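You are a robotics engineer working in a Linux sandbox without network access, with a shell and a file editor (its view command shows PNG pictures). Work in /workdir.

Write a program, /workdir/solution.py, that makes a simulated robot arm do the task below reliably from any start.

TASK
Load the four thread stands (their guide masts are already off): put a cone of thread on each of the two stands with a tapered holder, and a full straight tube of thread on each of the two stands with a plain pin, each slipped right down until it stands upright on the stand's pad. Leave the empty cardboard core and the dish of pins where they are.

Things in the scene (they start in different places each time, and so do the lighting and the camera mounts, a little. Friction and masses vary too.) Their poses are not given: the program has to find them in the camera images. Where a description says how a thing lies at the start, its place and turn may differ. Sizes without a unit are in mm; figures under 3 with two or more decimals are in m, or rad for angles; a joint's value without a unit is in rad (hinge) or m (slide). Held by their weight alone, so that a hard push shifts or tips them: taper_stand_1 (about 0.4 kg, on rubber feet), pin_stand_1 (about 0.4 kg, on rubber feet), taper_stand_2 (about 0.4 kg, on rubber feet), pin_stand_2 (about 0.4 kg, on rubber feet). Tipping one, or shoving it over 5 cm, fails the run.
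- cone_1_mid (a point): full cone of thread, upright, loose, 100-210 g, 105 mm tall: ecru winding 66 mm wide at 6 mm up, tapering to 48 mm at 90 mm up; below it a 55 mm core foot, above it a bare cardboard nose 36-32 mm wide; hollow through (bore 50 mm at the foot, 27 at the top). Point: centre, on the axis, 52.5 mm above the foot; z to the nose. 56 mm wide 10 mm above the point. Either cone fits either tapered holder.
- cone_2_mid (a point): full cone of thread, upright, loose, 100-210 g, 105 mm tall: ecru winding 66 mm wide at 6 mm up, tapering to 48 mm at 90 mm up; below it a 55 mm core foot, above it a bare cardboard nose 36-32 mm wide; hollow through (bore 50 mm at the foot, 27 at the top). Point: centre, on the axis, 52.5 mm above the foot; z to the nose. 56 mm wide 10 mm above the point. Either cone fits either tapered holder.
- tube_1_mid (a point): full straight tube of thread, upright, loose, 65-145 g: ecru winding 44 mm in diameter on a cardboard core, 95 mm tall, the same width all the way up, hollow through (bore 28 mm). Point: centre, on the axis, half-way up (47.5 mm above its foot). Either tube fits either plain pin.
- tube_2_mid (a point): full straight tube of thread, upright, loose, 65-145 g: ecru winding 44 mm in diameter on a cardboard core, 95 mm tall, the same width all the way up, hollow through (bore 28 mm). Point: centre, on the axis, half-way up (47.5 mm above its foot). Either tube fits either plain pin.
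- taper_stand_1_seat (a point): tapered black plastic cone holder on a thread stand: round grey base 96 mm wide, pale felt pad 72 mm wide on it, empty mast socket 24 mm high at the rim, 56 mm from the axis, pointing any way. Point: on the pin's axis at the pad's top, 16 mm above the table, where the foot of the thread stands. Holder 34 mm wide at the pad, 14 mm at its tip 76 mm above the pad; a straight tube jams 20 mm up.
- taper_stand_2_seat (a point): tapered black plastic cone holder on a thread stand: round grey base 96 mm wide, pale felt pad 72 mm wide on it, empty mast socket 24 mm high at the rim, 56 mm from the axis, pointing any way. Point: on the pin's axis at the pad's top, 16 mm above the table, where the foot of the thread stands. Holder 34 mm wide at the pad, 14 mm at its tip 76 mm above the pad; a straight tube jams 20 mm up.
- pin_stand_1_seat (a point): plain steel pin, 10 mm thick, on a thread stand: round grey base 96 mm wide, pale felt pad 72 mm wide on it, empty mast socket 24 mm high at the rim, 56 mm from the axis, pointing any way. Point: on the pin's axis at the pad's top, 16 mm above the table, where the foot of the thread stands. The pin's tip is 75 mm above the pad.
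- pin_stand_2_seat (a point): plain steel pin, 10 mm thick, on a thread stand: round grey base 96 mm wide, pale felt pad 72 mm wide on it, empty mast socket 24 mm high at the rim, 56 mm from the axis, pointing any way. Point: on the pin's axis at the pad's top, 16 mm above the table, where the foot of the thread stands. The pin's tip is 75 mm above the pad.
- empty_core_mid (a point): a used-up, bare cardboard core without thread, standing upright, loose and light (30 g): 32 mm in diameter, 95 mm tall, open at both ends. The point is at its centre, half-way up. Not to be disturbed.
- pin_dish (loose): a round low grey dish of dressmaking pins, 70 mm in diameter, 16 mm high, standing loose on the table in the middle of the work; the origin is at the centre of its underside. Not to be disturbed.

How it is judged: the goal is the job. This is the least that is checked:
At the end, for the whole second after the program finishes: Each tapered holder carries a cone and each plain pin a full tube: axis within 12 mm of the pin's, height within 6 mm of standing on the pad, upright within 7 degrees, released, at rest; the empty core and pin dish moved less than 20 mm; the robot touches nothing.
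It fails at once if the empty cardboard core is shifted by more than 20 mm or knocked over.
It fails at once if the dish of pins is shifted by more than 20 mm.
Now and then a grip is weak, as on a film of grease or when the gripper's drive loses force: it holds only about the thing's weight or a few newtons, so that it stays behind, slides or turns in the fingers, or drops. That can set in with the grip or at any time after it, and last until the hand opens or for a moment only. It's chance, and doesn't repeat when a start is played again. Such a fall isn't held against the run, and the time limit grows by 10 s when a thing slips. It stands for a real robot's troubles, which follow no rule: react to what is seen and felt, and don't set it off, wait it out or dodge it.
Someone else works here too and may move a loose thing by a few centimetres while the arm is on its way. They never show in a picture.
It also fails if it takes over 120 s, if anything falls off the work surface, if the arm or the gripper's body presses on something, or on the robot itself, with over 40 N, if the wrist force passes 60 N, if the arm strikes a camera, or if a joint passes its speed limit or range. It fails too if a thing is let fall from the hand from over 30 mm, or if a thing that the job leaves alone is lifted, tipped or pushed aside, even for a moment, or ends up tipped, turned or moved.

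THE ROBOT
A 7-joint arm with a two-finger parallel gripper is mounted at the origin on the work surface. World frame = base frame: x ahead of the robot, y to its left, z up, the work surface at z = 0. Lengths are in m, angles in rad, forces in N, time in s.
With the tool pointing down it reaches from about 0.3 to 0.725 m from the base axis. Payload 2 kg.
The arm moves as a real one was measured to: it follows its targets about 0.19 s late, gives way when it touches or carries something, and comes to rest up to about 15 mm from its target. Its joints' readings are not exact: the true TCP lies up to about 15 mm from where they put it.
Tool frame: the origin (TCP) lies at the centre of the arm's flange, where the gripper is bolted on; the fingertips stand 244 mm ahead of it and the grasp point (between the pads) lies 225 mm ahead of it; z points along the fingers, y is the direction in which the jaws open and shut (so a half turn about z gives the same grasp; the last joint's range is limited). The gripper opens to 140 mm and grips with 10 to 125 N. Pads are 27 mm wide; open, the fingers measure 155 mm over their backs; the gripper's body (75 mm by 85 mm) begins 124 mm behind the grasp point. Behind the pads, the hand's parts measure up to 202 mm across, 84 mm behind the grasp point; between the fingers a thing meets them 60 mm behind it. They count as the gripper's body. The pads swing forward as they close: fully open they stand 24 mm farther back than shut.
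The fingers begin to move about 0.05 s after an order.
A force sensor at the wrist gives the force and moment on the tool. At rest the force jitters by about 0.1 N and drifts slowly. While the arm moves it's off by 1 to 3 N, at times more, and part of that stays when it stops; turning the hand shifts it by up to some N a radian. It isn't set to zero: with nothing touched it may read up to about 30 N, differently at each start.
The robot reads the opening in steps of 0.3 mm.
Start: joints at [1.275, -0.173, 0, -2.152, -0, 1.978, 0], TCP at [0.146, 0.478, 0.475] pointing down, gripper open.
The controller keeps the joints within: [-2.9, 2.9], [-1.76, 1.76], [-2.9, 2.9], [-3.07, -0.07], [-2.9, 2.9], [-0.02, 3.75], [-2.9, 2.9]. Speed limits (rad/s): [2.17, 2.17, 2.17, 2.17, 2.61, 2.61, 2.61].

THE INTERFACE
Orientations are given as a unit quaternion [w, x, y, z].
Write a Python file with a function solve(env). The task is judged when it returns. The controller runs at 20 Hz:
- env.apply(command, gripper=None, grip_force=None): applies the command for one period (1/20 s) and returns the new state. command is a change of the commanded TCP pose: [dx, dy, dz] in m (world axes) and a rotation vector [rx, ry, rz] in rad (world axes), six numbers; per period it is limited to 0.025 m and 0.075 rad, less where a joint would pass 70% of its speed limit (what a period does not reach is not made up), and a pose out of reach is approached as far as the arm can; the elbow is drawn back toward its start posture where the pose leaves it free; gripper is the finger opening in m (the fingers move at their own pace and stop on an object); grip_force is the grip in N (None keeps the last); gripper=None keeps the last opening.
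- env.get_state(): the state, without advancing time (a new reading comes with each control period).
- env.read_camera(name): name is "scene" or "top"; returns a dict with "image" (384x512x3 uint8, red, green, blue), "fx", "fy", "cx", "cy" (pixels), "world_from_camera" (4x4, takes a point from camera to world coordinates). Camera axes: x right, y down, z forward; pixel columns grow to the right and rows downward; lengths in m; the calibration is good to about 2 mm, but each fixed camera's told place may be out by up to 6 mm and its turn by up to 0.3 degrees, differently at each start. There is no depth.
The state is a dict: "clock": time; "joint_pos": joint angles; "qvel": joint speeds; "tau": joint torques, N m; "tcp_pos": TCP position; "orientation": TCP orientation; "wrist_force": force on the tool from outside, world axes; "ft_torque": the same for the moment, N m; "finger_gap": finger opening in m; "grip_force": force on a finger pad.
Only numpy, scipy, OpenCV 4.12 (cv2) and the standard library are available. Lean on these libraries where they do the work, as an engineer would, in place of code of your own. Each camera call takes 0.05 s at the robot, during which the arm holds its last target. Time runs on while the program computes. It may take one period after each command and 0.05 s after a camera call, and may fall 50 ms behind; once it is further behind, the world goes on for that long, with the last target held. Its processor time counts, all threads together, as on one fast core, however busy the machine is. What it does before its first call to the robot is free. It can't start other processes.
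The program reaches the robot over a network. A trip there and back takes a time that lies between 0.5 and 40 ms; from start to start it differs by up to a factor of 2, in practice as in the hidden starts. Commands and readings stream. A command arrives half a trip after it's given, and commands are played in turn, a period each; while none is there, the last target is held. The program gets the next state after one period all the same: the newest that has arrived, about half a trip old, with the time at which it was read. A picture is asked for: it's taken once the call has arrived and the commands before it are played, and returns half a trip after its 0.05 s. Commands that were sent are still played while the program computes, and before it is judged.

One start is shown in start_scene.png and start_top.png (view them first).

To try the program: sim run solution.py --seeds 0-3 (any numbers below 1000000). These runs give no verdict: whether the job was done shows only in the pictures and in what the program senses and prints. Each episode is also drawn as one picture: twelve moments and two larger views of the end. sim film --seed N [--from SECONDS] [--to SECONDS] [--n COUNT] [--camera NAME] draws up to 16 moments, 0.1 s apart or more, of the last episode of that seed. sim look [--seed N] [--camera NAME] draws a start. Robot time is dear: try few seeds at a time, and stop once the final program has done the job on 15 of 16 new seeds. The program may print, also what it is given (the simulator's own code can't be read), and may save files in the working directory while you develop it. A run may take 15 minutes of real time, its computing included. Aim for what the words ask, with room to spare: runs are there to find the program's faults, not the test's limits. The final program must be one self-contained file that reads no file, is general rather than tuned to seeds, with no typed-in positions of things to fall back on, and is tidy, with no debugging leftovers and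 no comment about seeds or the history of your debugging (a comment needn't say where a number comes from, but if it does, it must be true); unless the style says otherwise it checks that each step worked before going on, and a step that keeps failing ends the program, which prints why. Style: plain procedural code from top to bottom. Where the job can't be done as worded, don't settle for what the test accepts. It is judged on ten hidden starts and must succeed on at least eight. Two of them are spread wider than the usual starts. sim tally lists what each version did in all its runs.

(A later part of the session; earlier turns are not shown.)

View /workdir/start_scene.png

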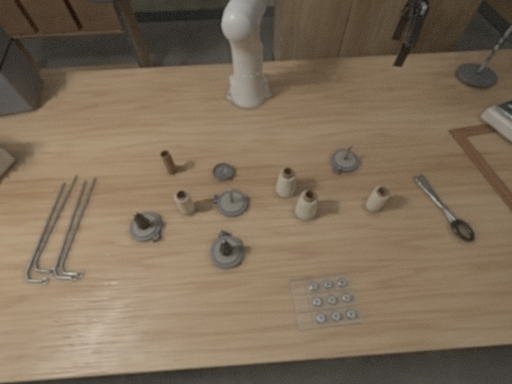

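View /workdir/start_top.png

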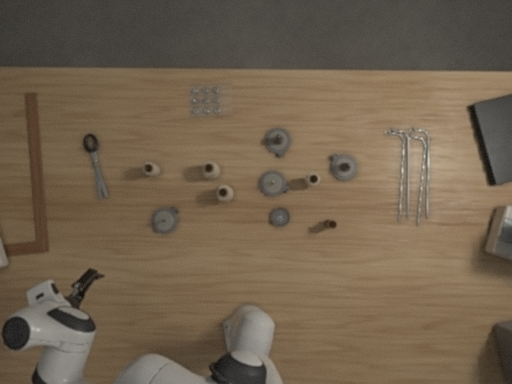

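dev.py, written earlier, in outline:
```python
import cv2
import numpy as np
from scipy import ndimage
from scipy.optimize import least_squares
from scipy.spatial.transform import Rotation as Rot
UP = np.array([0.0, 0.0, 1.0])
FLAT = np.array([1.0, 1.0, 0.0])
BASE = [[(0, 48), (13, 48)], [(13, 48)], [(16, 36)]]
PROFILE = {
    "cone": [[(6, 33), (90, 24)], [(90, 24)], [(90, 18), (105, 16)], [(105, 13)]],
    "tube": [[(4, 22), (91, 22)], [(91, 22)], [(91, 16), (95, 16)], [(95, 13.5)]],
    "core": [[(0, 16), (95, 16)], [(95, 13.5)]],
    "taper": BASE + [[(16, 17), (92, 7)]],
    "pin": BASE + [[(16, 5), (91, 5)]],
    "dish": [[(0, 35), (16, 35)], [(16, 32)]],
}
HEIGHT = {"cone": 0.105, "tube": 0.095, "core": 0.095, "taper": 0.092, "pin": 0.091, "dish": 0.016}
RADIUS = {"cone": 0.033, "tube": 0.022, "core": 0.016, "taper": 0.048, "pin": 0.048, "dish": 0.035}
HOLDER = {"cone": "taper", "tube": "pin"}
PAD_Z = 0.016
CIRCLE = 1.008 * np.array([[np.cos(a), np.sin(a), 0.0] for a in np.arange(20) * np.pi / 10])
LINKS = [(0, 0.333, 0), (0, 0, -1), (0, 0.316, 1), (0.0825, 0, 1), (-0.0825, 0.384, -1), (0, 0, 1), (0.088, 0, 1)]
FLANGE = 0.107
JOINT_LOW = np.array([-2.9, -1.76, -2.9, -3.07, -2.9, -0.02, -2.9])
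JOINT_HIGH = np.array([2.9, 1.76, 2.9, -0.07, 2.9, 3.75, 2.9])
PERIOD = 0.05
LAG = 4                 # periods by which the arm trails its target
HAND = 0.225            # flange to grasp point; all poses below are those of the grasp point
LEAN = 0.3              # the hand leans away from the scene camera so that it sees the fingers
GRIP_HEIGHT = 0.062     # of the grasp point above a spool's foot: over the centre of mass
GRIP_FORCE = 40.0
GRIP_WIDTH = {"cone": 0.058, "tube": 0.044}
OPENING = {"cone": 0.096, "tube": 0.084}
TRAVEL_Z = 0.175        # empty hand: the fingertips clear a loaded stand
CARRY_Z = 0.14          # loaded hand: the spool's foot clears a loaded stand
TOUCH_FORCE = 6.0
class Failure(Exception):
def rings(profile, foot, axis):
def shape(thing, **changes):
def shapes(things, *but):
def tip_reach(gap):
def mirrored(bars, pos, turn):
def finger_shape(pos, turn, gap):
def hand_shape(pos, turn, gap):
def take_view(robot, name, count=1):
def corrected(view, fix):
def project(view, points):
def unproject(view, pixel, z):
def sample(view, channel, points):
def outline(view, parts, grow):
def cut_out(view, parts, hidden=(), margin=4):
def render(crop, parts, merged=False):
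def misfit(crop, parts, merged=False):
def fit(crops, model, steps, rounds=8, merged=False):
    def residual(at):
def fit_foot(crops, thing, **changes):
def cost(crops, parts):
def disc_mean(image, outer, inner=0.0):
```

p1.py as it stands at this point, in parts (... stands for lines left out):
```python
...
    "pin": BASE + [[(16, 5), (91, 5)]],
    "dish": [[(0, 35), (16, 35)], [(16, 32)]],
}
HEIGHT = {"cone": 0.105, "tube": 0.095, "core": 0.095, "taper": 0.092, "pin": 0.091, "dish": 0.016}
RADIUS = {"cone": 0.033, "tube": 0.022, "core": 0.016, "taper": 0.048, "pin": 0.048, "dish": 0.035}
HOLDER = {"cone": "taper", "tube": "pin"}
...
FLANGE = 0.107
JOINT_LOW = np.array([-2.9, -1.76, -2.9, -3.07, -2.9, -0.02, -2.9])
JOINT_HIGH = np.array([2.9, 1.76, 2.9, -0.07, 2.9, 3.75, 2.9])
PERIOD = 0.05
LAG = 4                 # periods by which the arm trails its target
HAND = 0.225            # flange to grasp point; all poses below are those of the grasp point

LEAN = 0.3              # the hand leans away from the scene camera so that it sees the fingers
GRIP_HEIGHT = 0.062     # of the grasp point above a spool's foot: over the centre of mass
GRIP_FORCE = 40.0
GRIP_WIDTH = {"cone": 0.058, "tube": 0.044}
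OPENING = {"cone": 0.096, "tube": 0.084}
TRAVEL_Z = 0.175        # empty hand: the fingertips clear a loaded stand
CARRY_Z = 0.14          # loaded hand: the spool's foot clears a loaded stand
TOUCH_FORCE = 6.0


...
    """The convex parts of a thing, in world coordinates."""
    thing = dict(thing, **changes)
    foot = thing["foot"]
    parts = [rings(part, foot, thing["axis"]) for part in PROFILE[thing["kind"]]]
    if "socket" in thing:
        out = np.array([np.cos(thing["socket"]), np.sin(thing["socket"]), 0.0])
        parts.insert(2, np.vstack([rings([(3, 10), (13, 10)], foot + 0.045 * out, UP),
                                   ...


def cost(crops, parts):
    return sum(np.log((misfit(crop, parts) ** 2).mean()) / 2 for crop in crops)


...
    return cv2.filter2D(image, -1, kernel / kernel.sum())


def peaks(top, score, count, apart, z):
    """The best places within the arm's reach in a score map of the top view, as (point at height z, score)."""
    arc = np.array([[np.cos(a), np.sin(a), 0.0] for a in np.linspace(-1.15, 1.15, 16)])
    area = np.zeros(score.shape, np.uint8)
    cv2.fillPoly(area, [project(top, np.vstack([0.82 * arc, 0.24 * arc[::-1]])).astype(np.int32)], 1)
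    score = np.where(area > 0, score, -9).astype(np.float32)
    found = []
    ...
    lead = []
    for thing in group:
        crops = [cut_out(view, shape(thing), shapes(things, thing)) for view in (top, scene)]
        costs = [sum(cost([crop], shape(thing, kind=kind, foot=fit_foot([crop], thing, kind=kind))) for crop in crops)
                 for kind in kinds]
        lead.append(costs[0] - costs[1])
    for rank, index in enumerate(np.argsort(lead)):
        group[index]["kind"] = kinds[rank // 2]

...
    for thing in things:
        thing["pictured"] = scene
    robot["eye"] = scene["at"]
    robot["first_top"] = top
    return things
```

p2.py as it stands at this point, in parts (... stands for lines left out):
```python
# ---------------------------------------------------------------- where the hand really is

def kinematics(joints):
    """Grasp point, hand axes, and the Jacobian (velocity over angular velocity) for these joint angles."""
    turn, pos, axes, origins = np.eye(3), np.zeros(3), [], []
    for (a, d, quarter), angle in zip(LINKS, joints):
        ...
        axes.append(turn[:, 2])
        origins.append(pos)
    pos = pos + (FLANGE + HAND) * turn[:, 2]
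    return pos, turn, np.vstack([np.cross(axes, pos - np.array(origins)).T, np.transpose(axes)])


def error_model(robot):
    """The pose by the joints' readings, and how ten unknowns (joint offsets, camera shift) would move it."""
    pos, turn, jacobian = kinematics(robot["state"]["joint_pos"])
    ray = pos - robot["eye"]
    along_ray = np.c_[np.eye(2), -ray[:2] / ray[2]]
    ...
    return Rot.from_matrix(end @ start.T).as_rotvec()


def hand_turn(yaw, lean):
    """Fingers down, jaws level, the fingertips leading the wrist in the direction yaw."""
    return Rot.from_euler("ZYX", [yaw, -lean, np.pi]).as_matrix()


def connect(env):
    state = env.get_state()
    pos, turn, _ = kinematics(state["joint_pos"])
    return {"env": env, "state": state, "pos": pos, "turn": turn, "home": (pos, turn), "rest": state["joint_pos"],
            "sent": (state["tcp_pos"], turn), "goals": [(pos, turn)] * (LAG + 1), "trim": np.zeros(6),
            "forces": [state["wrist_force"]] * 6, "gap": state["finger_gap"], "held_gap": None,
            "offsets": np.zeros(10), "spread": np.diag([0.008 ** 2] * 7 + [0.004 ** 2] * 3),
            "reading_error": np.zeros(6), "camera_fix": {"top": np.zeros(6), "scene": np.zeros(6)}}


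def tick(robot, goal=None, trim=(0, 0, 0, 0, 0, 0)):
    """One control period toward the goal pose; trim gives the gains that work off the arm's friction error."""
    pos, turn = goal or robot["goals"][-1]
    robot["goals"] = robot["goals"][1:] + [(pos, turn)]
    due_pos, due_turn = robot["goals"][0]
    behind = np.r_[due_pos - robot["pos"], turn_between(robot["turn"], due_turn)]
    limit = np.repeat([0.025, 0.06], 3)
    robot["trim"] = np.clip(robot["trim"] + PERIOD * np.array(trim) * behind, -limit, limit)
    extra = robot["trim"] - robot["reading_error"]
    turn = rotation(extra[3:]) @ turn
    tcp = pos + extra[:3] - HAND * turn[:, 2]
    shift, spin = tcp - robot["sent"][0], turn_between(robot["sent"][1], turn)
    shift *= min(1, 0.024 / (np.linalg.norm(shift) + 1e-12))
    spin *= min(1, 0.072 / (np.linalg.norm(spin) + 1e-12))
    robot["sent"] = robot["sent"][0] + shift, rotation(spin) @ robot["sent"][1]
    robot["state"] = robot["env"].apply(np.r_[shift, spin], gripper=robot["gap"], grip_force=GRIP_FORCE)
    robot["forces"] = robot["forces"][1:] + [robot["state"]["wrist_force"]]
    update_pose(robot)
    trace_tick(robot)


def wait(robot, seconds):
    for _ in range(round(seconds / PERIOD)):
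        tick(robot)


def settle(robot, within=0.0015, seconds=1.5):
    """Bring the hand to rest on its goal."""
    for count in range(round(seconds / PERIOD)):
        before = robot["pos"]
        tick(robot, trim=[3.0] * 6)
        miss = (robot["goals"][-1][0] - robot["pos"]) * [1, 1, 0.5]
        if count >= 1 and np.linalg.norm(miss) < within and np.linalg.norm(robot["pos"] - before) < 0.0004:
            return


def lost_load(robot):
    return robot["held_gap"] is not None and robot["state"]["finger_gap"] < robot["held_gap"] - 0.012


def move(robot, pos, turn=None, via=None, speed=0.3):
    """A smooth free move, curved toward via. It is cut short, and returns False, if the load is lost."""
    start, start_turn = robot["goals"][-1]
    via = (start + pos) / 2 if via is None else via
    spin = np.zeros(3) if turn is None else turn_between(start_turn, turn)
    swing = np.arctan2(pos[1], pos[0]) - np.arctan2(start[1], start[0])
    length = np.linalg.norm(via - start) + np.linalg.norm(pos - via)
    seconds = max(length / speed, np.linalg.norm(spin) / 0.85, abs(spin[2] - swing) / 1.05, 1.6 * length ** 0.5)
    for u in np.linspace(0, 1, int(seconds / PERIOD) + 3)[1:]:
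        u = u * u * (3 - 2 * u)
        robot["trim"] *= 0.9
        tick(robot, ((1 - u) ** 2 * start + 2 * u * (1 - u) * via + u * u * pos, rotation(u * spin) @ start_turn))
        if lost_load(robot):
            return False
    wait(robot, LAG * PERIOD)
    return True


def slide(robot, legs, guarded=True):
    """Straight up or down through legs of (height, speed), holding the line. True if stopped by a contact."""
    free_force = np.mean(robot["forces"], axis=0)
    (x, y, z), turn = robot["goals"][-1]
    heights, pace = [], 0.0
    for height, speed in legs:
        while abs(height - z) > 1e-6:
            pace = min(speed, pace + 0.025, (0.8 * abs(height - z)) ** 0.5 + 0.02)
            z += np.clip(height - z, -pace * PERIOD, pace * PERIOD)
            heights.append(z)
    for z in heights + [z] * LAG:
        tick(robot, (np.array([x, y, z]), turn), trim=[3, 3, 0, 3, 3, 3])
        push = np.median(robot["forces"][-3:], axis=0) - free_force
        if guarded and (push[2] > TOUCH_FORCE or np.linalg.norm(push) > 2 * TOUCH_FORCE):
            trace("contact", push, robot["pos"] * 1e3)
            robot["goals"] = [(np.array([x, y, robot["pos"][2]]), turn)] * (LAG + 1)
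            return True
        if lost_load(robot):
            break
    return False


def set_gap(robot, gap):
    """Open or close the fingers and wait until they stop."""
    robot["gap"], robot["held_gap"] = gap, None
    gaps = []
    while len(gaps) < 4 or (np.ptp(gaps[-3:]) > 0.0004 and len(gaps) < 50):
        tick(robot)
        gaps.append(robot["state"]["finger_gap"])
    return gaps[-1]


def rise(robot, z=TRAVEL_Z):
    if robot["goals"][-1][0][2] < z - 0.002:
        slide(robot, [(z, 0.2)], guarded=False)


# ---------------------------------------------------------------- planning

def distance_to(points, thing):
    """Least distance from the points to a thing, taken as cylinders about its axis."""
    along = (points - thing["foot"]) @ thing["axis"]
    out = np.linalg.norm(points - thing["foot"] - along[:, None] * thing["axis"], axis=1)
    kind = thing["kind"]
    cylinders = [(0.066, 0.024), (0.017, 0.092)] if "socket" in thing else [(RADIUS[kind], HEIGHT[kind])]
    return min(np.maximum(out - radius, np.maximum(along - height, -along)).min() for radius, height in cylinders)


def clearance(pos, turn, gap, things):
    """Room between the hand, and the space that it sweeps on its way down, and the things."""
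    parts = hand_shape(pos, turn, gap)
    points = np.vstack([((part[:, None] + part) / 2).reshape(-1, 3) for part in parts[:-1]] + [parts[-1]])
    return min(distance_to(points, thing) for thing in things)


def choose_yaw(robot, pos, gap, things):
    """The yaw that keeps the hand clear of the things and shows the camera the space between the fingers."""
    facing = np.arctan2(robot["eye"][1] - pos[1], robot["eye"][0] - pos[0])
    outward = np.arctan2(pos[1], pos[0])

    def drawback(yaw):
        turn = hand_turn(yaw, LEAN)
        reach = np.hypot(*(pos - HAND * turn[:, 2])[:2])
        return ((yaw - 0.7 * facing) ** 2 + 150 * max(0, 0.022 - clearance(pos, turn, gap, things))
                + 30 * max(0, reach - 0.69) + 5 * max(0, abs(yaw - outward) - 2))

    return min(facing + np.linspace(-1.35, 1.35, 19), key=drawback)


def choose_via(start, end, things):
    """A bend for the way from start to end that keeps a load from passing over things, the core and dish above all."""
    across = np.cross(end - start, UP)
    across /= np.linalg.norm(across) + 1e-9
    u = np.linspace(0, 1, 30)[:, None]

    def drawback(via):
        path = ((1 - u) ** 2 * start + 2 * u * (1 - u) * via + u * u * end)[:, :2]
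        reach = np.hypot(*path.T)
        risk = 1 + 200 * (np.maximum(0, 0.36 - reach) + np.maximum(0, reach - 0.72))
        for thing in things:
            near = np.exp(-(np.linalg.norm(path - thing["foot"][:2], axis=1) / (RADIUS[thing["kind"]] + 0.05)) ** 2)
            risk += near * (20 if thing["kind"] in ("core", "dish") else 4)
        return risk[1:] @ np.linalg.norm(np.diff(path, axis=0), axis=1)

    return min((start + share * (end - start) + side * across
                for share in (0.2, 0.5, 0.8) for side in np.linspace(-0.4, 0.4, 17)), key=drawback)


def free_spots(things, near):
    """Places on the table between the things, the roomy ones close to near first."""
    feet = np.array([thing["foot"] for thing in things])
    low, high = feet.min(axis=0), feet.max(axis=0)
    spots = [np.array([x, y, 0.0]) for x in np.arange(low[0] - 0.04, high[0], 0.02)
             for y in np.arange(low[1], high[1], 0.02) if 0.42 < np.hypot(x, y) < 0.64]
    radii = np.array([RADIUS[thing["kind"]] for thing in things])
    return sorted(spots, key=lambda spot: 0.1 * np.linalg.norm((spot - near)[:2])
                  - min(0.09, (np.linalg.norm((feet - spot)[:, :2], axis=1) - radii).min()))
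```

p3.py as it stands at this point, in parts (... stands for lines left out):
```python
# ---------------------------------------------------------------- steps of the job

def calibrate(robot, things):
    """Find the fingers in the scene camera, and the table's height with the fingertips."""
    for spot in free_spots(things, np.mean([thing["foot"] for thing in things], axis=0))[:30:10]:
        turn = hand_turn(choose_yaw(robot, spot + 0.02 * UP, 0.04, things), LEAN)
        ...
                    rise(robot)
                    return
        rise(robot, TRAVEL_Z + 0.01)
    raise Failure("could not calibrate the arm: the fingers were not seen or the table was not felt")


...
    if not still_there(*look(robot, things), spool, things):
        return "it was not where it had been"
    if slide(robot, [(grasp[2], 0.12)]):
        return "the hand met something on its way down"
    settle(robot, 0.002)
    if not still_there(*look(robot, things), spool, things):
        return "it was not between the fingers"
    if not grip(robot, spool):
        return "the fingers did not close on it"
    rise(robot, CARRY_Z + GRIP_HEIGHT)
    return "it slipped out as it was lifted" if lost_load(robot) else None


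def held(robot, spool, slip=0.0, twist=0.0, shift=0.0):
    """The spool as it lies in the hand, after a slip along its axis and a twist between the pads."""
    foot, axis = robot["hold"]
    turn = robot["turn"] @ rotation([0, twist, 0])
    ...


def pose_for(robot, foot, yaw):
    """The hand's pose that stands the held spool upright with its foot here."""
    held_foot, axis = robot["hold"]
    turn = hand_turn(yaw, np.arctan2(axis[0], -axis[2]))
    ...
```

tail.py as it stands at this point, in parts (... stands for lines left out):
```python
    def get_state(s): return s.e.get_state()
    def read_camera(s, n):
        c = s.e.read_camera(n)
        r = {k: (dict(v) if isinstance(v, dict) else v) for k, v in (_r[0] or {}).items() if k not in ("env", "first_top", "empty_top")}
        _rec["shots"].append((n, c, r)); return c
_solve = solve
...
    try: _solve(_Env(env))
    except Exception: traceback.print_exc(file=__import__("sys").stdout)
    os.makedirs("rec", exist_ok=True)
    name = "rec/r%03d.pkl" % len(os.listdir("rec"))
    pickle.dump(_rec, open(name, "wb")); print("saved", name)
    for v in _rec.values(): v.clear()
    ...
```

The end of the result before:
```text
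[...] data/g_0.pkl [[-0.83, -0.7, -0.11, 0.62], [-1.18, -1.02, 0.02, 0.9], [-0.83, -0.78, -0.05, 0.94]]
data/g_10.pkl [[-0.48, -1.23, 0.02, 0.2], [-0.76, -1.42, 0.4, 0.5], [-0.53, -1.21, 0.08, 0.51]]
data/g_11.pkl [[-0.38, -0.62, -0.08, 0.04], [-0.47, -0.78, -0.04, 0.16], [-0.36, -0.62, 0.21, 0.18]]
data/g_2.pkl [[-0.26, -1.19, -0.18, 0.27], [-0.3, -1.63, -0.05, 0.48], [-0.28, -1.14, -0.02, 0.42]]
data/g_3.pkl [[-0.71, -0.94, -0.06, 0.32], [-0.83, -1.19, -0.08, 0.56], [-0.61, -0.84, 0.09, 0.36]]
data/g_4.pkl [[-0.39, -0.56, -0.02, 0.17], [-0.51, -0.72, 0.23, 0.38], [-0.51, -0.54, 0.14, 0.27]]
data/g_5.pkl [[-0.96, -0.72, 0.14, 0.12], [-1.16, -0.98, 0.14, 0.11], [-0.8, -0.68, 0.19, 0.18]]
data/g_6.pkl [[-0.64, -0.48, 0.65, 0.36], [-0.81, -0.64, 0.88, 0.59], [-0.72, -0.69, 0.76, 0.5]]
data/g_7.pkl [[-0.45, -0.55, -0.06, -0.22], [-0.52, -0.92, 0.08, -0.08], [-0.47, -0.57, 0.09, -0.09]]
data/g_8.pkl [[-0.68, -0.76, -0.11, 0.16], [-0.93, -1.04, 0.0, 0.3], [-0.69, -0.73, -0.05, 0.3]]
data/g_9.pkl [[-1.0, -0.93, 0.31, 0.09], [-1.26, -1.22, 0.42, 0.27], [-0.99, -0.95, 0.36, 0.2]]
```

```bash
cd /workdir; python3 - <<'E'
s=open('p1.py').read()
def rep(a,b):
    global s
    assert a in s,a
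    s=s.replace(a,b)
rep('''HEIGHT = {"cone"''','''UNDERSIDE = {"cone": [[(6, 33)], [(0, 25)]], "tube": [[(4, 22)], [(0, 13.5)]]}
HEIGHT = {"cone"''')
rep('''PERIOD = 0.05
''','''JOINT_SPEED = np.array([2.17, 2.17, 2.17, 2.17, 2.61, 2.61, 2.61])
PERIOD = 0.05
''')
rep('TOUCH_FORCE = 6.0','TOUCH_FORCE = 5.0\nTRIES = 5               # per spool')
rep('"cone": 0.058, "tube": 0.044','"cone": 0.056, "tube": 0.044')
rep('''    parts = [rings(part, foot, thing["axis"]) for part in PROFILE[thing["kind"]]]
''','''    profile = PROFILE[thing["kind"]] + (UNDERSIDE[thing["kind"]] if thing.get("toppled") else [])
    parts = [rings(part, foot, thing["axis"]) for part in profile]
''')
rep('''    return sum(np.log((misfit(crop, parts) ** 2).mean()) / 2 for crop in crops)''',
'''    return sum(np.log((misfit(crop, parts) ** 2).mean(axis=0)).mean() / 2 for crop in crops)''')
rep('''        costs = [sum(cost([crop], shape(thing, kind=kind, foot=fit_foot([crop], thing, kind=kind))) for crop in crops)
                 for kind in kinds]
''','''        costs = [cost(crops, shape(thing, kind=kind, foot=fit_foot(crops, thing, kind=kind))) for kind in kinds]
''')
rep('''    for rank, index in enumerate(np.argsort(lead)):''','''    trace("lead", np.sort(lead))
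    for rank, index in enumerate(np.argsort(lead)):''')
rep('''    robot["first_top"] = top
    return things
''','''    robot["bare_hue"] = np.where(outline(top, shapes(spools_of(things)), 2), 0, top["hue"])
    return things


# ---------------------------------------------------------------- later surveys

def spools_of(things):
    return [thing for thing in things if thing["kind"] in HOLDER]


def stands_of(things):
    return [thing for thing in things if "socket" in thing]


def backdrop(view, parts, things):
    """The parts of those things that show close to the given parts."""
    area = outline(view, parts, 6)
    return shapes([thing for thing in things if (area & outline(view, shape(thing), 0)).any()])


def find_upright(views, spool, bore, known):
    """Fit the spool under a bore seen from above, and note the stand that it is seated on, if any."""
    stand = min(stands_of(known), key=lambda stand: np.linalg.norm((stand["foot"] - bore)[:2]))
    raised = np.linalg.norm((stand["foot"] - bore)[:2]) < 0.035
    z = PAD_Z if raised else 0.0
    foot = unproject(views[0], project(views[0], bore), z + HEIGHT[spool["kind"]]) * FLAT + z * UP
    spool.update(foot=foot, axis=UP, toppled=False, on=None)
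    crops = [cut_out(view, shape(spool), shapes(known, stand) if raised else shapes(known)) for view in views]
    if not raised:
        spool["foot"] = fit_foot(crops, spool)
        return
    spool["foot"] = foot + fit(crops, lambda x: shape(stand) + shape(spool, foot=foot + x), [0.0005] * 3, rounds=12)
    off = spool["foot"] - stand["foot"] - PAD_Z * UP
    trace("on stand", spool["kind"], off * 1e3)
    if stand["kind"] == HOLDER[spool["kind"]] and np.hypot(*off[:2]) < 0.014 and abs(off[2]) < 0.007:
        spool["on"] = stand


def find_toppled(robot, views, spool, known):
    """Fit a spool that lies on its side where the top view has changed colour."""
    top, kind = views[0], spool["kind"]
    change = (robot["bare_hue"] - top["hue"]) * np.where(robot["bare_hue"] < -0.2, -1, 1)
    change[outline(top, shapes(spools_of(known)), 3)] = 0
    m = pixels_per_metre(top)
    change = np.clip(change, 0, 0.2).astype(np.float32)
    score = disc_mean(change, 0.03 * m) - disc_mean(change, 0.09 * m, 0.065 * m)
    (middle, strength), = peaks(top, score, 1, 0.09, RADIUS[kind] - 0.003, reach=(0.15, 0.95))
    trace("toppled", kind, middle, strength)
    if strength < 0.025:
        raise Failure(f"a {kind} is nowhere to be seen")
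    spool.update(toppled=True, on=None)

    def lying(x):
        pitch = x[4] - (0.107 if kind == "cone" else 0)
        axis = np.array([np.cos(x[2]) * np.cos(pitch), np.sin(x[2]) * np.cos(pitch), np.sin(pitch)])
        return dict(spool, foot=middle + [x[0], x[1], x[3]] - 0.047 * axis, axis=axis)

    area = [rings([(-15, 60), (15, 60)], middle, UP)]
    behind = backdrop(top, area, known)
    crops = [cut_out(view, area, margin=2) for view in views]

    def refined(start, crops, steps):
        spare = np.zeros(5 - len(steps))
        return start + np.r_[fit(crops, lambda x: behind + shape(lying(start + np.r_[x, spare])), steps), spare]

    def badness(x):
        return cost(crops, behind + shape(lying(x)))

    turns = np.arange(0, 2 * np.pi if kind == "cone" else np.pi, np.pi / 8)
    starts = sorted((np.array([0, 0, turn, 0, 0]) for turn in turns), key=badness)[:2]
    starts += [start + [0, 0, np.pi, 0, 0] for start in starts[:1] if kind == "cone"]
    best = min((refined(start, crops[:1], [0.001, 0.001, 0.02]) for start in starts), key=badness)
    best = refined(best, crops, [0.0005, 0.0005, 0.015, 0.0005, 0.015])
    trace("lying", best * [1e3, 1e3, 57, 1e3, 57])
    spool.update(lying(best))


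def resurvey(robot, things):
    """With the arm out of the way and everything at rest, find the stands and the spools again."""
    go_home(robot)
    top = take_view(robot, "top")
    for _ in range(12):
        wait(robot, 0.25)
        before, top = top, take_view(robot, "top", 2)
        motion = disc_mean(np.abs(top["grey"] - before["grey"]), 4)
        if peaks(top, motion, 1, 0.09, 0.0)[0][1] < 5:
            break
    views = top, take_view(robot, "scene", 2)
    spools = spools_of(things)
    known = [thing for thing in things if thing["kind"] not in HOLDER]
    for stand in stands_of(things):
        if not any(spool.get("on") is stand for spool in spools):
            stand["foot"] = fit_foot([cut_out(view, shape(stand), shapes(things, stand)) for view in views], stand)
    bores = peaks(top, bore_score(top), 5, 0.035, 0.1, reach=(0.24, 0.88))
    trace("bores", [s for _, s in bores])
    bores = [point for point, score in bores if score > 0.55]
    waiting = spools + [thing for thing in things if thing["kind"] == "core"]
    while bores and waiting:
        gaps = [[np.linalg.norm((bore - thing["foot"])[:2]) for bore in bores] for thing in waiting]
        row, column = np.unravel_index(np.argmin(gaps), np.shape(gaps))
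        thing, bore = waiting.pop(row), bores.pop(column)
        if thing["kind"] != "core":
            find_upright(views, thing, bore, known)
            known.append(thing)
    for spool in spools_of(waiting):
        find_toppled(robot, views, spool, known)
        known.append(spool)
    for spool in spools:
        spool["pictured"] = views[1]
''')
rep('''def peaks(top, score, count, apart, z):
    """The best places within the arm's reach in a score map of the top view, as (point at height z, score)."""''',
'''def peaks(top, score, count, apart, z, reach=(0.24, 0.82)):
    """The best places in front of the arm in a score map of the top view, as (point at height z, score)."""''')
rep("[0.82 * arc, 0.24 * arc[::-1]]","[reach[1] * arc, reach[0] * arc[::-1]]")
open('p1.py','w').write(s)

s=open('p2.py').read()
rep('''    """Grasp point, hand axes, and the Jacobian (velocity over angular velocity) for these joint angles."""''',
'''    """Grasp point, hand axes, Jacobian (velocity over angular velocity) and joint centres for these angles."""''')
rep("np.transpose(axes)])\n","np.transpose(axes)]), origins\n")
rep("pos, turn, jacobian = kin","pos, turn, jacobian, _ = kin")
a=s.index("def hand_turn(");b=s.index("def free_spots")
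s=s[:a]+'''def hand_turn(yaw, lean):
    """Fingers down, jaws level, the fingertips leading the wrist in the direction yaw."""
    return Rot.from_euler("ZYX", [yaw, -lean, np.pi]).as_matrix()


def pose(pos, yaw, lean):
    return np.r_[pos, yaw, lean]


def at_height(goal, z):
    return np.r_[goal[:2], z, goal[3:]]


def pose_change(start, end):
    return np.r_[end[:3] - start[:3], turn_between(hand_turn(*start[3:]), hand_turn(*end[3:]))]


def connect(env):
    """Everything that the program knows about the robot, in one dictionary."""
    state = env.get_state()
    pos, turn, _, _ = kinematics(state["joint_pos"])
    home = pose(pos, np.arctan2(turn[1, 0], turn[0, 0]), 0)
    return {"env": env, "state": state, "pos": pos, "turn": turn, "home": home, "rest": state["joint_pos"],
            "sent": (state["tcp_pos"], turn), "goals": [home] * (LAG + 1), "trim": np.zeros(6),
            "forces": [state["wrist_force"]] * 6, "gap": state["finger_gap"], "held_gap": None,
            "offsets": np.zeros(10), "spread": np.diag([0.008 ** 2] * 7 + [0.004 ** 2] * 3),
            "reading_error": np.zeros(6), "camera_fix": {"top": np.zeros(6), "scene": np.zeros(6)}}


def tick(robot, goal=None, gains=(0, 0, 0, 0, 0, 0)):
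    """One control period toward the goal pose; the gains (1/s) work off the error that friction leaves."""
    goal = robot["goals"][-1] if goal is None else goal
    robot["goals"] = robot["goals"][1:] + [goal]
    due = robot["goals"][0]
    behind = np.r_[due[:3] - robot["pos"], turn_between(robot["turn"], hand_turn(*due[3:]))]
    trim = robot["trim"] + PERIOD * np.array(gains) * behind
    extra = trim - robot["reading_error"]
    turn = rotation(extra[3:]) @ hand_turn(*goal[3:])
    shift = goal[:3] + extra[:3] - HAND * turn[:, 2] - robot["sent"][0]
    spin = turn_between(robot["sent"][1], turn)
    shift *= min(1, 0.024 / (np.linalg.norm(shift) + 1e-12))
    spin *= min(1, 0.072 / (np.linalg.norm(spin) + 1e-12))
    robot["state"] = robot["env"].apply(np.r_[shift, spin], gripper=robot["gap"], grip_force=GRIP_FORCE)
    robot["forces"] = robot["forces"][1:] + [robot["state"]["wrist_force"]]
    # More trim than friction can explain means that the controller dropped part of a command.
    robot["trim"] = np.clip(trim, -FRICTION_ERROR, FRICTION_ERROR)
    dropped = trim - robot["trim"]
    robot["sent"] = (robot["sent"][0] + shift - dropped[:3] + HAND * np.cross(dropped[3:], turn[:, 2]),
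                     rotation(spin - dropped[3:]) @ robot["sent"][1])
    update_pose(robot)
    trace_tick(robot)


def wait(robot, seconds):
    for _ in range(round(seconds / PERIOD)):
        tick(robot)


def settle(robot, within):
    """Bring the hand to rest on its goal; False if it does not get there."""
    for count in range(50):
        before = robot["pos"]
        tick(robot, gains=[2.7] * 6)
        miss = np.linalg.norm((robot["goals"][-1][:3] - robot["pos"]) * [1, 1, 0.5])
        if count >= 1 and miss < within and np.linalg.norm(robot["pos"] - before) < 0.0004:
            return True
    return miss < 2 * within


def lost_load(robot):
    return robot["held_gap"] is not None and robot["state"]["finger_gap"] < robot["held_gap"] - 0.013


def along(start, end, via, u):
    """The pose a share u of the way from start to end, on a curve drawn toward the point via."""
    goal = start + u * (end - start)
    if via is not None:
        goal[:3] = (1 - u) ** 2 * start[:3] + 2 * u * (1 - u) * via + u * u * end[:3]
    return goal


def move(robot, end, via=None):
    """A smooth free move, slowed where a joint would go too fast. Cut short, and False, if the load is lost."""
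    start = robot["goals"][-1]
    length = np.linalg.norm(np.diff([along(start, end, via, u)[:3] for u in np.linspace(0, 1, 9)], axis=0), axis=1).sum()
    seconds = max(length / 0.3, 1.7 * length ** 0.5, np.linalg.norm(end[3:] - start[3:]) / 0.9) + 0.1
    done = 0.0

    def goal_at(share):
        share = min(share, 1.0)
        return along(start, end, via, share * share * (3 - 2 * share))

    while done < 1:
        change = pose_change(goal_at(done), goal_at(done + PERIOD / seconds))
        rates = np.linalg.pinv(kinematics(robot["state"]["joint_pos"])[2], 0.02) @ change / PERIOD
        done += PERIOD / seconds / max(1, np.abs(rates / JOINT_SPEED).max() / 0.52)
        robot["trim"] *= 0.9
        tick(robot, goal_at(done))
        if lost_load(robot):
            return False
    wait(robot, LAG * PERIOD)
    return True


def slide(robot, legs, guarded=True):
    """Straight up or down through legs of (height, speed), holding the line. True if stopped by a contact."""
    free_force = np.mean(robot["forces"], axis=0)
    start = robot["goals"][-1]
    z, heights, pace = start[2], [], 0.0
    for height, speed in legs:
        while abs(height - z) > 1e-6:
            pace = min(speed, pace + 0.025, (0.8 * abs(height - z)) ** 0.5 + 0.02)
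            z += np.clip(height - z, -pace * PERIOD, pace * PERIOD)
            heights.append(z)
    for z in heights + [z] * LAG:
        tick(robot, at_height(start, z), gains=[2.7, 2.7, 0, 2.7, 2.7, 2.7])
        push = np.median(robot["forces"][-3:], axis=0) - free_force
        if guarded and (push[2] > TOUCH_FORCE or np.linalg.norm(push) > 2 * TOUCH_FORCE):
            trace("contact", push, robot["pos"] * 1e3)
            robot["goals"] = [at_height(start, robot["pos"][2])] * (LAG + 1)
            robot["trim"][2] = 0
            return True
        if lost_load(robot):
            break
    return False


def set_gap(robot, gap):
    """Open or close the fingers, wait until they stop, and return their opening."""
    robot["gap"], robot["held_gap"] = gap, None
    gaps = []
    while len(gaps) < 5 or (np.ptp(gaps[-3:]) > 0.0004 and len(gaps) < 50):
        tick(robot)
        gaps.append(robot["state"]["finger_gap"])
    return gaps[-1]


def rise(robot, z=TRAVEL_Z):
    if robot["goals"][-1][2] < z - 0.002:
        slide(robot, [(z, 0.2)], guarded=False)


def travel(robot, end):
    """Move the empty hand above the things, bending the way around the arm's base."""
    rise(robot)
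    middle = (robot["goals"][-1] + end)[:3] / 2
    move(robot, end, middle + 2 * max(0, 0.44 / np.hypot(*middle[:2]) - 1) * middle * FLAT)


def go_home(robot):
    travel(robot, robot["home"])


# ---------------------------------------------------------------- planning

def distance_to(points, thing):
    """Least distance from the points to a thing, taken as cylinders about its axis."""
    up = (points - thing["foot"]) @ thing["axis"]
    out = np.linalg.norm(points - thing["foot"] - up[:, None] * thing["axis"], axis=1)
    kind = thing["kind"]
    cylinders = [(0.066, 0.024), (0.017, 0.092)] if "socket" in thing else [(RADIUS[kind], HEIGHT[kind])]
    return min(np.maximum(out - radius, np.maximum(up - height, -up)).min() for radius, height in cylinders)


def clearance(goal, gap, things):
    """Room between the things and the hand in this pose; the core and the dish are given extra."""
    parts = hand_shape(goal[:3], hand_turn(*goal[3:]), gap)
    points = np.vstack([((part[:, None] + part) / 2).reshape(-1, 3) for part in parts[:-1]] + [parts[-1]])
    return min(distance_to(points, thing) - 0.005 * (thing["kind"] in ("core", "dish")) for thing in things)


def choose_yaw(robot, pos, gap, things):
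    """The yaw that keeps the hand clear of the things and shows the camera the space between the fingers."""
    facing = np.arctan2(robot["eye"][1] - pos[1], robot["eye"][0] - pos[0])
    outward = np.arctan2(pos[1], pos[0])

    def drawback(yaw):
        reach = np.hypot(*(pos - HAND * hand_turn(yaw, LEAN)[:, 2])[:2])
        return ((yaw - 0.7 * facing) ** 2 + 150 * max(0, 0.02 - clearance(pose(pos, yaw, LEAN), gap, things))
                + 30 * max(0, reach - 0.69, 0.28 - reach) + 5 * max(0, abs(yaw - outward) - 2))

    return min(facing + np.linspace(-1.35, 1.35, 19), key=drawback)


def choose_via(start, end, things):
    """A bend that keeps a load from passing over things, above all the core and the dish."""
    across = np.cross(end - start, UP)
    across /= np.linalg.norm(across) + 1e-9
    u = np.linspace(0, 1, 30)[:, None]

    def drawback(via):
        path = ((1 - u) ** 2 * start + 2 * u * (1 - u) * via + u * u * end)[:, :2]
        reach = np.hypot(*path.T)
        risk = 1 + 200 * (np.maximum(0, 0.38 - reach) + np.maximum(0, reach - 0.72))
        for thing in things:
            apart = np.linalg.norm(path - thing["foot"][:2], axis=1) / (RADIUS[thing["kind"]] + 0.05)
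            risk += np.exp(-apart ** 2) * (20 if thing["kind"] in ("core", "dish") else 4)
        return risk[1:] @ np.linalg.norm(np.diff(path, axis=0), axis=1)

    return min((start + share * (end - start) + side * across
                for share in (0.2, 0.5, 0.8) for side in np.linspace(-0.4, 0.4, 17)), key=drawback)


def free_spots(things, near):
    """Three places on the table among the things, roomy and close to near."""
    feet = np.array([thing["foot"] for thing in things])
    radii = np.array([RADIUS[thing["kind"]] for thing in things])
    low, high = np.array([stand["foot"] for stand in things if not stand.get("toppled")]).T[1].take([0, 0])
    spots = [np.array([x, y, 0.0]) for x in np.arange(0.3, 0.66, 0.02)
             for y in np.arange(-0.36, 0.37, 0.02) if 0.42 < np.hypot(x, y) < 0.64]
    spots.sort(key=lambda spot: 0.1 * np.linalg.norm((spot - near)[:2])
               - min(0.09, (np.linalg.norm((feet - spot)[:, :2], axis=1) - radii).min()))
    chosen = []
    for spot in spots:
        if len(chosen) < 3 and all(np.linalg.norm(spot - other) > 0.1 for other in chosen):
            chosen.append(spot)
    return chosen


def rehearse(robot, joints, goals):
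    """The joint angles after following the goals as the controller would; None if the arm cannot."""
    for start, end in zip(goals, goals[1:]):
        count = int(max(np.linalg.norm(end[:3] - start[:3]) / 0.05, np.linalg.norm(end[3:] - start[3:]) / 0.15)) + 2
        for u in np.r_[np.linspace(0, 1, count)[1:], 1]:
            goal = along(start, end, None, u)
            pos, turn, jacobian, _ = kinematics(joints)
            inverse = np.linalg.pinv(jacobian, 0.02)
            drift = 0.05 * (robot["rest"] - joints)
            joints = joints + drift + inverse @ (np.r_[goal[:3] - pos, turn_between(turn, hand_turn(*goal[3:]))]
                                                 - jacobian @ drift)
            if (joints < JOINT_LOW + 0.1).any() or (joints > JOINT_HIGH - 0.1).any() or joints[3] > -0.8 or joints[5] < 0.7:
                return None
        pos, _, _, centres = kinematics(joints)
        if np.linalg.norm(pos - end[:3]) > 0.003 or min(centre[2] for centre in centres) < 0.18:
            return None
    return joints


def plan_righting(robot, spool, others):
    """Poses to take a toppled spool and to put it down: upright if the arm can, else lying in a better direction."""
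    kind, opening = spool["kind"], 2 * RADIUS[spool["kind"]] + 0.026
    middle = spool["foot"] + HEIGHT[kind] / 2 * spool["axis"]
    outward = np.arctan2(middle[1], middle[0])
    grasps = []
    for axis in [spool["axis"]] + [-spool["axis"]] * (kind == "tube"):
        for side in (1, -1):
            yaw = outward + (np.arctan2(side * axis[1], side * axis[0]) - outward + np.pi) % (2 * np.pi) - np.pi
            for slant in (0.8, 0.6, 1.0, 1.15, np.arccos(axis[2]), np.arccos(axis[2]) + 0.3):
                lean = side * (slant - np.arccos(axis[2]))
                grasp = pose(middle - 0.005 * hand_turn(yaw, lean)[:, 2], yaw, lean)
                room = clearance(grasp, opening, others)
                rank = abs(slant - 0.8) + 0.1 * abs(yaw - outward) + 60 * max(0, 0.008 - room)
                grasps.append((rank, grasp, side, slant))
    spots = free_spots(others, middle)
    for _, grasp, side, slant in sorted(grasps, key=lambda option: option[0]):
        above = at_height(grasp, RIGHTING_Z)
        joints = rehearse(robot, robot["state"]["joint_pos"], [robot["goals"][-1], above, grasp, above])
        if joints is None or clearance(grasp, opening, [t for t in others if t["kind"] in ("core", "dish")]) < -0.002:
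            continue
        for spot in spots:
            if slant < 1.2:
                downs = [pose(spot + (HEIGHT[kind] / 2 + 0.005 * np.cos(slant)) * UP, grasp[3] + swing, side * slant)
                         for swing in (0, 0.5, -0.5, 1, -1, 1.5, -1.5, 2, -2, 2.5, -2.5)]
            else:
                downs = [pose(spot + (RADIUS[kind] + 0.002) * UP, np.arctan2(spot[1], spot[0]) + swing, grasp[4])
                         for swing in np.sign(grasp[3] - outward) * np.array([1.5, -1.5])]
            for down in downs:
                if (clearance(down, opening, others) > 0.015
                        and rehearse(robot, joints, [above, at_height(down, RIGHTING_Z), down]) is not None):
                    return grasp, down, opening
    raise Failure(f"a {kind} has toppled where the hand cannot stand it up")

'''
rep('''    low, high = np.array([stand["foot"] for stand in things if not stand.get("toppled")]).T[1].take([0, 0])\n''','')
open('p2.py','w').write(s)
s=open('p1.py').read()
rep("HAND = 0.225 ","FRICTION_ERROR = np.repeat([0.016, 0.05], 3)    # the most by which it comes to rest off its target\nHAND = 0.225 ")
rep("TOUCH_FORCE = 5.0","RIGHTING_Z = 0.2        # grasp point while a toppled spool is turned\nTOUCH_FORCE = 5.0")
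open('p1.py','w').write(s)
E
cat > p3.py <<'E'

# ---------------------------------------------------------------- steps of the job

def calibrate(robot, things):
    """Find the fingers in the scene camera, and the table's height with the fingertips."""
    robot["gap"] = 0.04
    for spot in free_spots(things, np.mean([thing["foot"] for thing in things], axis=0)):
        above = pose(spot + (TRAVEL_Z + 0.01) * UP, choose_yaw(robot, spot + 0.02 * UP, 0.04, things), LEAN)
        travel(robot, above)
        settle(robot, 0.01)
        if sight_fingers(robot, take_view(robot, "scene"), things, search=14):
            settle(robot, 0.005)
            if slide(robot, [(0.05, 0.13), (-0.02, 0.018)]):
                gap = robot["state"]["finger_gap"]
                tips = mirrored([([(500 * gap, 1000 * tip_reach(gap))], 12)], robot["pos"], robot["turn"])
                lowest = np.vstack(tips)[:, 2].min()
                trace("touch", lowest * 1e3)
                if abs(lowest) < 0.025:
                    learn(robot, UP[None], [-lowest], 0.0007)
                    return
        rise(robot, above[2])
    raise Failure("could not calibrate the arm: the fingers were not seen or the table was not felt")


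def look(robot, things):
    """A scene picture with the hand at rest. Corrects the hand's pose; returns the picture and the hand's shape."""
    scene = take_view(robot, "scene")
    tick(robot)
    sight_fingers(robot, scene, things)
    return scene, hand_shape(robot["pos"], robot["turn"], robot["state"]["finger_gap"])


def looks_different(scene, hand, spool):
    """Whether what can be seen of the spool's place is unlike the picture in which the spool was found."""
    whole = outline(scene, shape(spool), 2)
    mask = whole & ~outline(scene, hand, 2)
    if mask.sum() < 0.3 * whole.sum():
        return False
    pair = [np.c_[view["grey"][mask], 4 * view["tint"][mask]] for view in (scene, spool["pictured"])]
    match = np.corrcoef([(data - data.mean(axis=0)).ravel() for data in pair])[0, 1]
    trace("like", match, mask.sum() / whole.sum())
    return match < 0.55


def has_moved(scene, hand, spool, things):
    shift = fit_foot([cut_out(scene, shape(spool), hand + shapes(things, spool))], spool) - spool["foot"]
    trace("there", spool["kind"], shift * 1e3)
    return np.linalg.norm(shift) > 0.006 or looks_different(scene, hand, spool)


def held(robot, spool, slip=0.0, twist=0.0):
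    """The spool as it lies in the hand, after a slip along its axis and a twist between the pads."""
    foot, axis = robot["hold"]
    turn = robot["turn"] @ rotation([0, twist, 0])
    return dict(spool, foot=robot["pos"] + turn @ (foot - slip * axis), axis=turn @ axis)


def note_hold(robot, spool):
    """Remember the spool's foot and axis in the hand's frame; the jaws centre both."""
    robot["hold"] = (robot["turn"].T @ (spool["foot"] - robot["pos"]) * [1, 0, 1],
                     robot["turn"].T @ spool["axis"] * [1, 0, 1])


def has_slipped(robot, spool, others):
    """Look at the held spool; if it has slid or turned in the fingers, note how it lies now."""
    scene, hand = look(robot, others + [held(robot, spool)])
    area = [np.vstack(shape(held(robot, spool)) + shape(held(robot, spool, 0.04)))]
    crops = [cut_out(scene, area, hand)]
    behind = backdrop(scene, area, others)

    def refined(slip, twist, steps):
        def model(x):
            x = np.r_[x, 0, 0]
            now = held(robot, spool, slip + x[2], twist + x[3])
            return behind + shape(now, foot=now["foot"] + 0.003 * np.tanh(np.r_[x[:2], 0] / 0.003))
        x = fit(crops, model, [0.0005, 0.0005] + steps, rounds=5)
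        return cost(crops, model(x)), np.r_[x, 0, 0][2:4] + [slip, twist]

    guesses = [(slip, twist) for slip in np.arange(0, 0.05, 0.008) for twist in (0, -0.25, 0.25, -0.5, 0.5)]
    costs = [cost(crops, behind + shape(held(robot, spool, *guess))) for guess in guesses]
    if np.argmin(costs) == 0:
        return False
    options = [refined(0, 0, []),
               refined(*guesses[5 * np.argmin(costs[::5])], [0.001]),
               refined(*guesses[np.argmin(costs)], [0.001, 0.015])]
    choice = np.argmin([option[0] + doubt for option, doubt in zip(options, (0, 0.04, 0.1))])
    trace("hold", choice, [o[0] - options[0][0] for o in options[1:]], [o[1] * [1e3, 57] for o in options[1:]])
    note_hold(robot, held(robot, spool, *options[choice][1]))
    return choice > 0


def pose_for(robot, foot, yaw):
    """The hand's pose that stands the held spool upright with its foot here."""
    held_foot, axis = robot["hold"]
    lean = np.arctan2(axis[0], -axis[2])
    return pose(foot - hand_turn(yaw, lean) @ held_foot, yaw, lean)


def lower(robot, z):
    """Feel down for the surface that the load should meet with the hand at height z; True if it was felt."""
    wait(robot, 0.1)
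    return slide(robot, [(min(z + 0.01, robot["goals"][-1][2]), 0.065), (z - 0.03, 0.022)])


def release(robot, opening):
    wait(robot, 0.15)
    if set_gap(robot, opening) < opening - 0.005:
        raise Failure("the fingers do not open")


def pick(robot, spool, others, wary):
    """Take an upright spool and lift it. Returns what went wrong, if anything."""
    kind = spool["kind"]
    point = spool["foot"] + GRIP_HEIGHT * UP
    grasp = pose(point, choose_yaw(robot, point, OPENING[kind], others), LEAN)
    trace("pick", kind, grasp, clearance(grasp, OPENING[kind], others))
    robot["gap"] = OPENING[kind]
    travel(robot, at_height(grasp, TRAVEL_Z))
    if not settle(robot, 0.004):
        return "the hand did not get above it"
    scene, hand = look(robot, others + [spool])
    if has_moved(scene, hand, spool, others):
        return "it had been moved"
    if wary and any(looks_different(scene, hand, other) for other in spools_of(others)
                    if not other.get("on") and np.linalg.norm(other["foot"] - spool["foot"]) < 0.125):
        return "a spool next to it had been moved"
    if slide(robot, [(grasp[2], 0.12)]):
        return "the hand met something on its way down"
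    settle(robot, 0.0025)
    if has_moved(*look(robot, others + [spool]), spool, others):
        return "it was not between the fingers"
    gap = set_gap(robot, 0.0)
    trace("grip", kind, gap * 1e3)
    if abs(gap - GRIP_WIDTH[kind]) > 0.006:
        release(robot, OPENING[kind])
        return f"the fingers closed to {1000 * gap:.0f} mm, which is not its width"
    robot["held_gap"] = gap
    note_hold(robot, spool)
    rise(robot, CARRY_Z + GRIP_HEIGHT)
    wait(robot, 0.1)
    if not lost_load(robot) and has_slipped(robot, spool, others):
        down = pose_for(robot, spool["foot"], grasp[3])
        if move(robot, at_height(down, robot["goals"][-1][2])):
            lower(robot, down[2])
        release(robot, OPENING[kind])
        return "it slid in the fingers and was put back"
    if lost_load(robot):
        release(robot, OPENING[kind])
        return "it slipped out as it was lifted"
    return None


def place(robot, spool, stand, others):
    """Carry the held spool to the stand and slip it on. Returns what went wrong, if anything."""
    opening = OPENING[spool["kind"]]
    seat = stand["foot"] + PAD_Z * UP
    around = [thing for thing in others if thing is not stand]
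    yaw = choose_yaw(robot, seat + GRIP_HEIGHT * UP, opening, around)
    above = pose_for(robot, stand["foot"] + CARRY_Z * UP, yaw)
    trace("place", seat, yaw)
    move(robot, above, choose_via(robot["goals"][-1][:3], above[:3], around))
    # Should the spool's foot land on the tip, feel for the bore ahead of, behind and beside the first place.
    for nudge in ((0, 0), (0, 0), (0.009, 0), (-0.009, 0), (0, 0.009), (0, -0.009)):
        aim = seat + rotation(yaw * UP) @ np.r_[nudge, 0]
        for _ in range(3):
            above = pose_for(robot, aim * FLAT + CARRY_Z * UP, yaw)
            if not lost_load(robot) and not np.allclose(above, robot["goals"][-1]):
                move(robot, above)
            if lost_load(robot) or not settle(robot, 0.004) or not has_slipped(robot, spool, others):
                break
        if not lost_load(robot):
            settle(robot, 0.003)
            lower(robot, pose_for(robot, aim, yaw)[2])
        if held(robot, spool)["foot"][2] > seat[2] + 0.008 and not lost_load(robot):
            wait(robot, 0.2)
            has_slipped(robot, spool, others)
        spool["foot"] = held(robot, spool)["foot"]
        trace("seat", (spool["foot"] - seat) * 1e3)
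        if lost_load(robot):
            release(robot, opening)
            return "it slipped out of the fingers"
        if spool["foot"][2] < seat[2] + 0.015:
            release(robot, opening)
            spool.update(foot=seat, on=stand)
            return None
        rise(robot, above[2])
    raise Failure(f"a {spool['kind']} does not go onto its stand")


def right_spool(robot, spool, others):
    """Pick up a toppled spool and put it down in a free place, upright if the arm can reach that way."""
    grasp, down, opening = plan_righting(robot, spool, others)
    trace("right", spool["kind"], grasp, down)
    robot["gap"] = opening
    move(robot, at_height(grasp, RIGHTING_Z))
    settle(robot, 0.005)
    look(robot, others)
    slide(robot, [(grasp[2] + 0.025, 0.12), (grasp[2] - 0.002, 0.04)])
    if robot["pos"][2] > grasp[2] + 0.016:
        return
    raised = robot["pos"][2] - grasp[2]
    gap = set_gap(robot, 0.0)
    trace("grip", gap * 1e3, raised * 1e3)
    if gap > GRIP_WIDTH[spool["kind"]] - 0.008:
        robot["held_gap"] = gap
        rise(robot, RIGHTING_Z)
        above = at_height(down, RIGHTING_Z)
        if not lost_load(robot) and move(robot, above, choose_via(robot["goals"][-1][:3], above[:3], others)):
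            settle(robot, 0.006)
            slide(robot, [(down[2] + 0.025, 0.12), (down[2] - 0.035, 0.03)])
        spool["foot"] = robot["pos"] * FLAT
    release(robot, opening)
    rise(robot, RIGHTING_Z)


def next_job(robot, things):
    """The spool to load next, with its stand, or None when all are loaded. Spools that block a stand go first."""
    spools = spools_of(things)
    jobs = [(spool, stand) for spool in spools for stand in stands_of(things)
            if not spool.get("on") and stand["kind"] == HOLDER[spool["kind"]]
            and not any(other.get("on") is stand for other in spools)]

    def effort(job):
        spool, stand = job
        blocked = any(np.linalg.norm((other["foot"] - stand["foot"])[:2]) < 0.06 for other in spools if other is not spool)
        return (10 * blocked - bool(spool.get("toppled")) + np.linalg.norm(spool["foot"] - stand["foot"])
                + 0.5 * np.linalg.norm(spool["foot"] - robot["pos"]))

    return min(jobs, key=effort, default=None)


def load_stands(robot):
    things = survey(robot)
    calibrate(robot, things)
    while job := next_job(robot, things):
        spool, stand = job
        others = [thing for thing in things if thing is not spool]
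        spool["tries"] = spool.get("tries", 0) + 1
        if spool["tries"] > TRIES:
            raise Failure(f"a {spool['kind']} is still not on its stand after {TRIES} tries")
        if spool.get("toppled"):
            right_spool(robot, spool, others)
            trouble = "it had toppled and had to be picked up first"
        else:
            trouble = pick(robot, spool, others, wary=spool["tries"] == 1) or place(robot, spool, stand, others)
        if trouble:
            print(f"Looking again for a {spool['kind']}: {trouble}.")
        if trouble or not next_job(robot, things):
            resurvey(robot, things)


def solve(env):
    robot = connect(env)
    try:
        load_stands(robot)
        print(f"All four stands are seen to be loaded after {robot['state']['clock']:.0f} s.")
    except Failure as failure:
        print(f"Stopped: {failure}.")
E
sed -i 's/"first_top", "empty_top"/"bare_hue"/' tail.py
cat p1.py p2.py p3.py tail.py > dev.py
cat > t10.py <<'E'
import dev,pickle,sys,time,numpy as np
from dev import *
class Env:
    def __init__(s,sh):s.sh=list(sh)
    def read_camera(s,n):
        return s.sh.pop(0)[1] if len(s.sh)>1 else s.sh[0][1]
dev.tick=lambda r:None
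tr=dev.trace
for k in (2,3,4):
    r=pickle.load(open('rec/r%03d.pkl'%k,'rb'))
    rb={'env':Env(r['shots'][:4]),'camera_fix':{"top": np.zeros(6), "scene": np.zeros(6)}}
    dev.trace=tr;th=survey(rb)
    for i,(n,c,rb) in enumerate(r['shots']):
        if n!='scene' or not rb or not rb.get('held_gap'):continue
        kind='cone' if rb['held_gap']>.05 else 'tube';out=[]
        for slip,tw in((0,0),(.012,0),(.03,0),(0,.3),(.015,-.3)):
            q=dict(rb,env=Env([(n,c)]));foot,ax=rb['hold'];R=rotation([0,-tw,0])
            q['hold']=(R@foot+slip*(R@ax),R@ax);msg=[]
            dev.trace=lambda *a:msg.append(a)
            t=time.time();res=has_slipped(q,{'kind':kind},[t for t in th if t['kind'] not in HOLDER]);t=time.time()-t
            h=[m for m in msg if m[0]=='hold']
            out.append('%d %-22s'%(h[0][1] if h else 0,str(np.round((q['hold'][0]-foot)[[0,2]]*1e3).astype(int))+(str(np.round(h[0][2],2)) if h else '')))
        print(k,'%.1f'%rb['state']['clock'],kind,*out,'%.2f'%t)
E
OMP_NUM_THREADS=1 python3 t10.py
```

```text
0.0 lead [-0.72, -0.52, 0.04, 0.05]
0.0 lead [-0.6, -0.32, -0.19, 0.58]
2 16.9 tube 0 [0 0]                  0 [  4 -11][-0.   -0.03] 1 [ 0 -1][-0.21 -0.23]   2 [-4  7][ 0.04 -0.33]   2 [-3  2][-0.37 -0.69]   0.23
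2 20.5 tube 0 [0 0]                  0 [  4 -11]              1 [ 1 -2][-0.16 -0.16]   2 [11 12][ 0.   -0.13]   2 [ 4 -9][-0.42 -0.67]   0.14
2 29.6 tube 0 [0 0]                  1 [0 1][-0.23 -0.27]     1 [0 0][-0.76 -0.81]     2 [-3 -1][-0.03 -0.43]   2 [-3 -2][-0.44 -0.83]   0.14
2 33.3 tube 0 [0 0]                  1 [ 1 -2][-0.16 -0.16]   1 [ 1 -2][-0.57 -0.57]   2 [-1  3][-0.   -0.24]   2 [ 1 -3][-0.43 -0.7 ]   0.14
2 42.5 cone 0 [0 0]                  1 [ 2 -6][-0.2 -0.2]     1 [ 1 -4][-0.64 -0.64]   2 [0 2][-0.03 -0.51]     2 [ 2 -7][-0.22 -0.48]   0.19
2 46.2 cone 0 [0 0]                  1 [-1  2][-0.16 -0.14]   1 [-1  4][-0.4  -0.38]   0 [-17  -8][-0.   -0.09] 2 [-2  0][-0.23 -0.44]   0.16
0.0 lead [-0.73, -0.59, 0.07, 0.12]
0.0 lead [-0.44, -0.43, 0.09, 0.21]
3 21.7 tube 0 [0 0]                  1 [-2  5][-0.26 -0.28]   1 [-2  5][-0.87 -0.89]   2 [-6  4][-0.03 -0.36]   2 [-5  4][-0.5 -0.8]     0.16
3 26.8 tube 0 [0 0]                  1 [-2  7][-0.23 -0.24]   1 [-1  4][-0.75 -0.76]   2 [-5  6][ 0.02 -0.37]   2 [-5  5][-0.62 -0.91]   0.14
3 37.5 tube 0 [0 0]                  1 [-1  2][-0.38 -0.38]   1 [-1  3][-1.02 -1.  ]   2 [0 2][-0.09 -0.39]     2 [0 3][-0.5  -0.85]     0.16
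3 40.9 tube 0 [0 0]                  1 [0 0][-0.26 -0.27]     1 [-1  2][-0.87 -0.88]   2 [-3  1][-0.05 -0.35]   2 [-2  1][-0.53 -0.91]   0.14
3 53.6 cone 0 [0 0]                  1 [-1  4][-0.27 -0.3 ]   1 [-1  5][-0.5  -0.51]   2 [-2  9][-0.02 -0.4 ]   2 [-1  9][-0.09 -0.43]   0.27
0.0 lead [-0.81, -0.74, 0.14, 0.17]
0.0 lead [-0.61, -0.5, 0.08, 0.32]
4 17.8 tube 2 [-9  8][-0.04 -0.12]   2 [-9  9][-0.1  -0.16]   2 [-9  8][-0.29 -0.36]   2 [-8  6][ 0.02 -0.33]   2 [  2 -17][-0.26 -0.69] 0.18
4 21.4 tube 0 [0 0]                  0 [  4 -11][-0.01 -0.04] 1 [ 3 -9][-0.38 -0.42]   2 [0 4][ 0.01 -0.33]     2 [2 5][-0.3 -0.5]       0.22
4 31.3 cone 0 [0 0]                  1 [-1  2][-0.08 -0.11]   1 [ 2 -6][-0.65 -0.64]   2 [ 7 12][-0.11 -0.58]   2 [0 7][-0.04 -0.71]     0.22
4 46.2 tube 0 [0 0]                  2 [-7  5][-0.23 -0.34]   2 [-2 -7][-0.74 -0.83]   2 [-3 -7][-0.01 -0.49]   2 [-6  6][-0.24 -0.71]   0.28
4 49.9 tube 0 [0 0]                  1 [ 2 -5][-0.08 -0.09]   1 [0 0][-0.52 -0.54]     2 [-3  1][-0.01 -0.35]   2 [ 2 -1][-0.24 -0.38]   0.16
4 62.9 cone 0 [0 0]                  1 [-2  7][-0.13 -0.13]   1 [-2  6][-0.65 -0.64]   2 [-1  7][-0.14 -0.65]   2 [-1  8][-0.38 -0.69]   0.21
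4 65.5 cone 0 [0 0]                  1 [-1  2][-0.13 -0.13]   1 [0 1][-0.68 -0.69]     2 [-3  1][-0.15 -0.64]   2 [ 0 -2][-0.43 -0.67]   0.22
```

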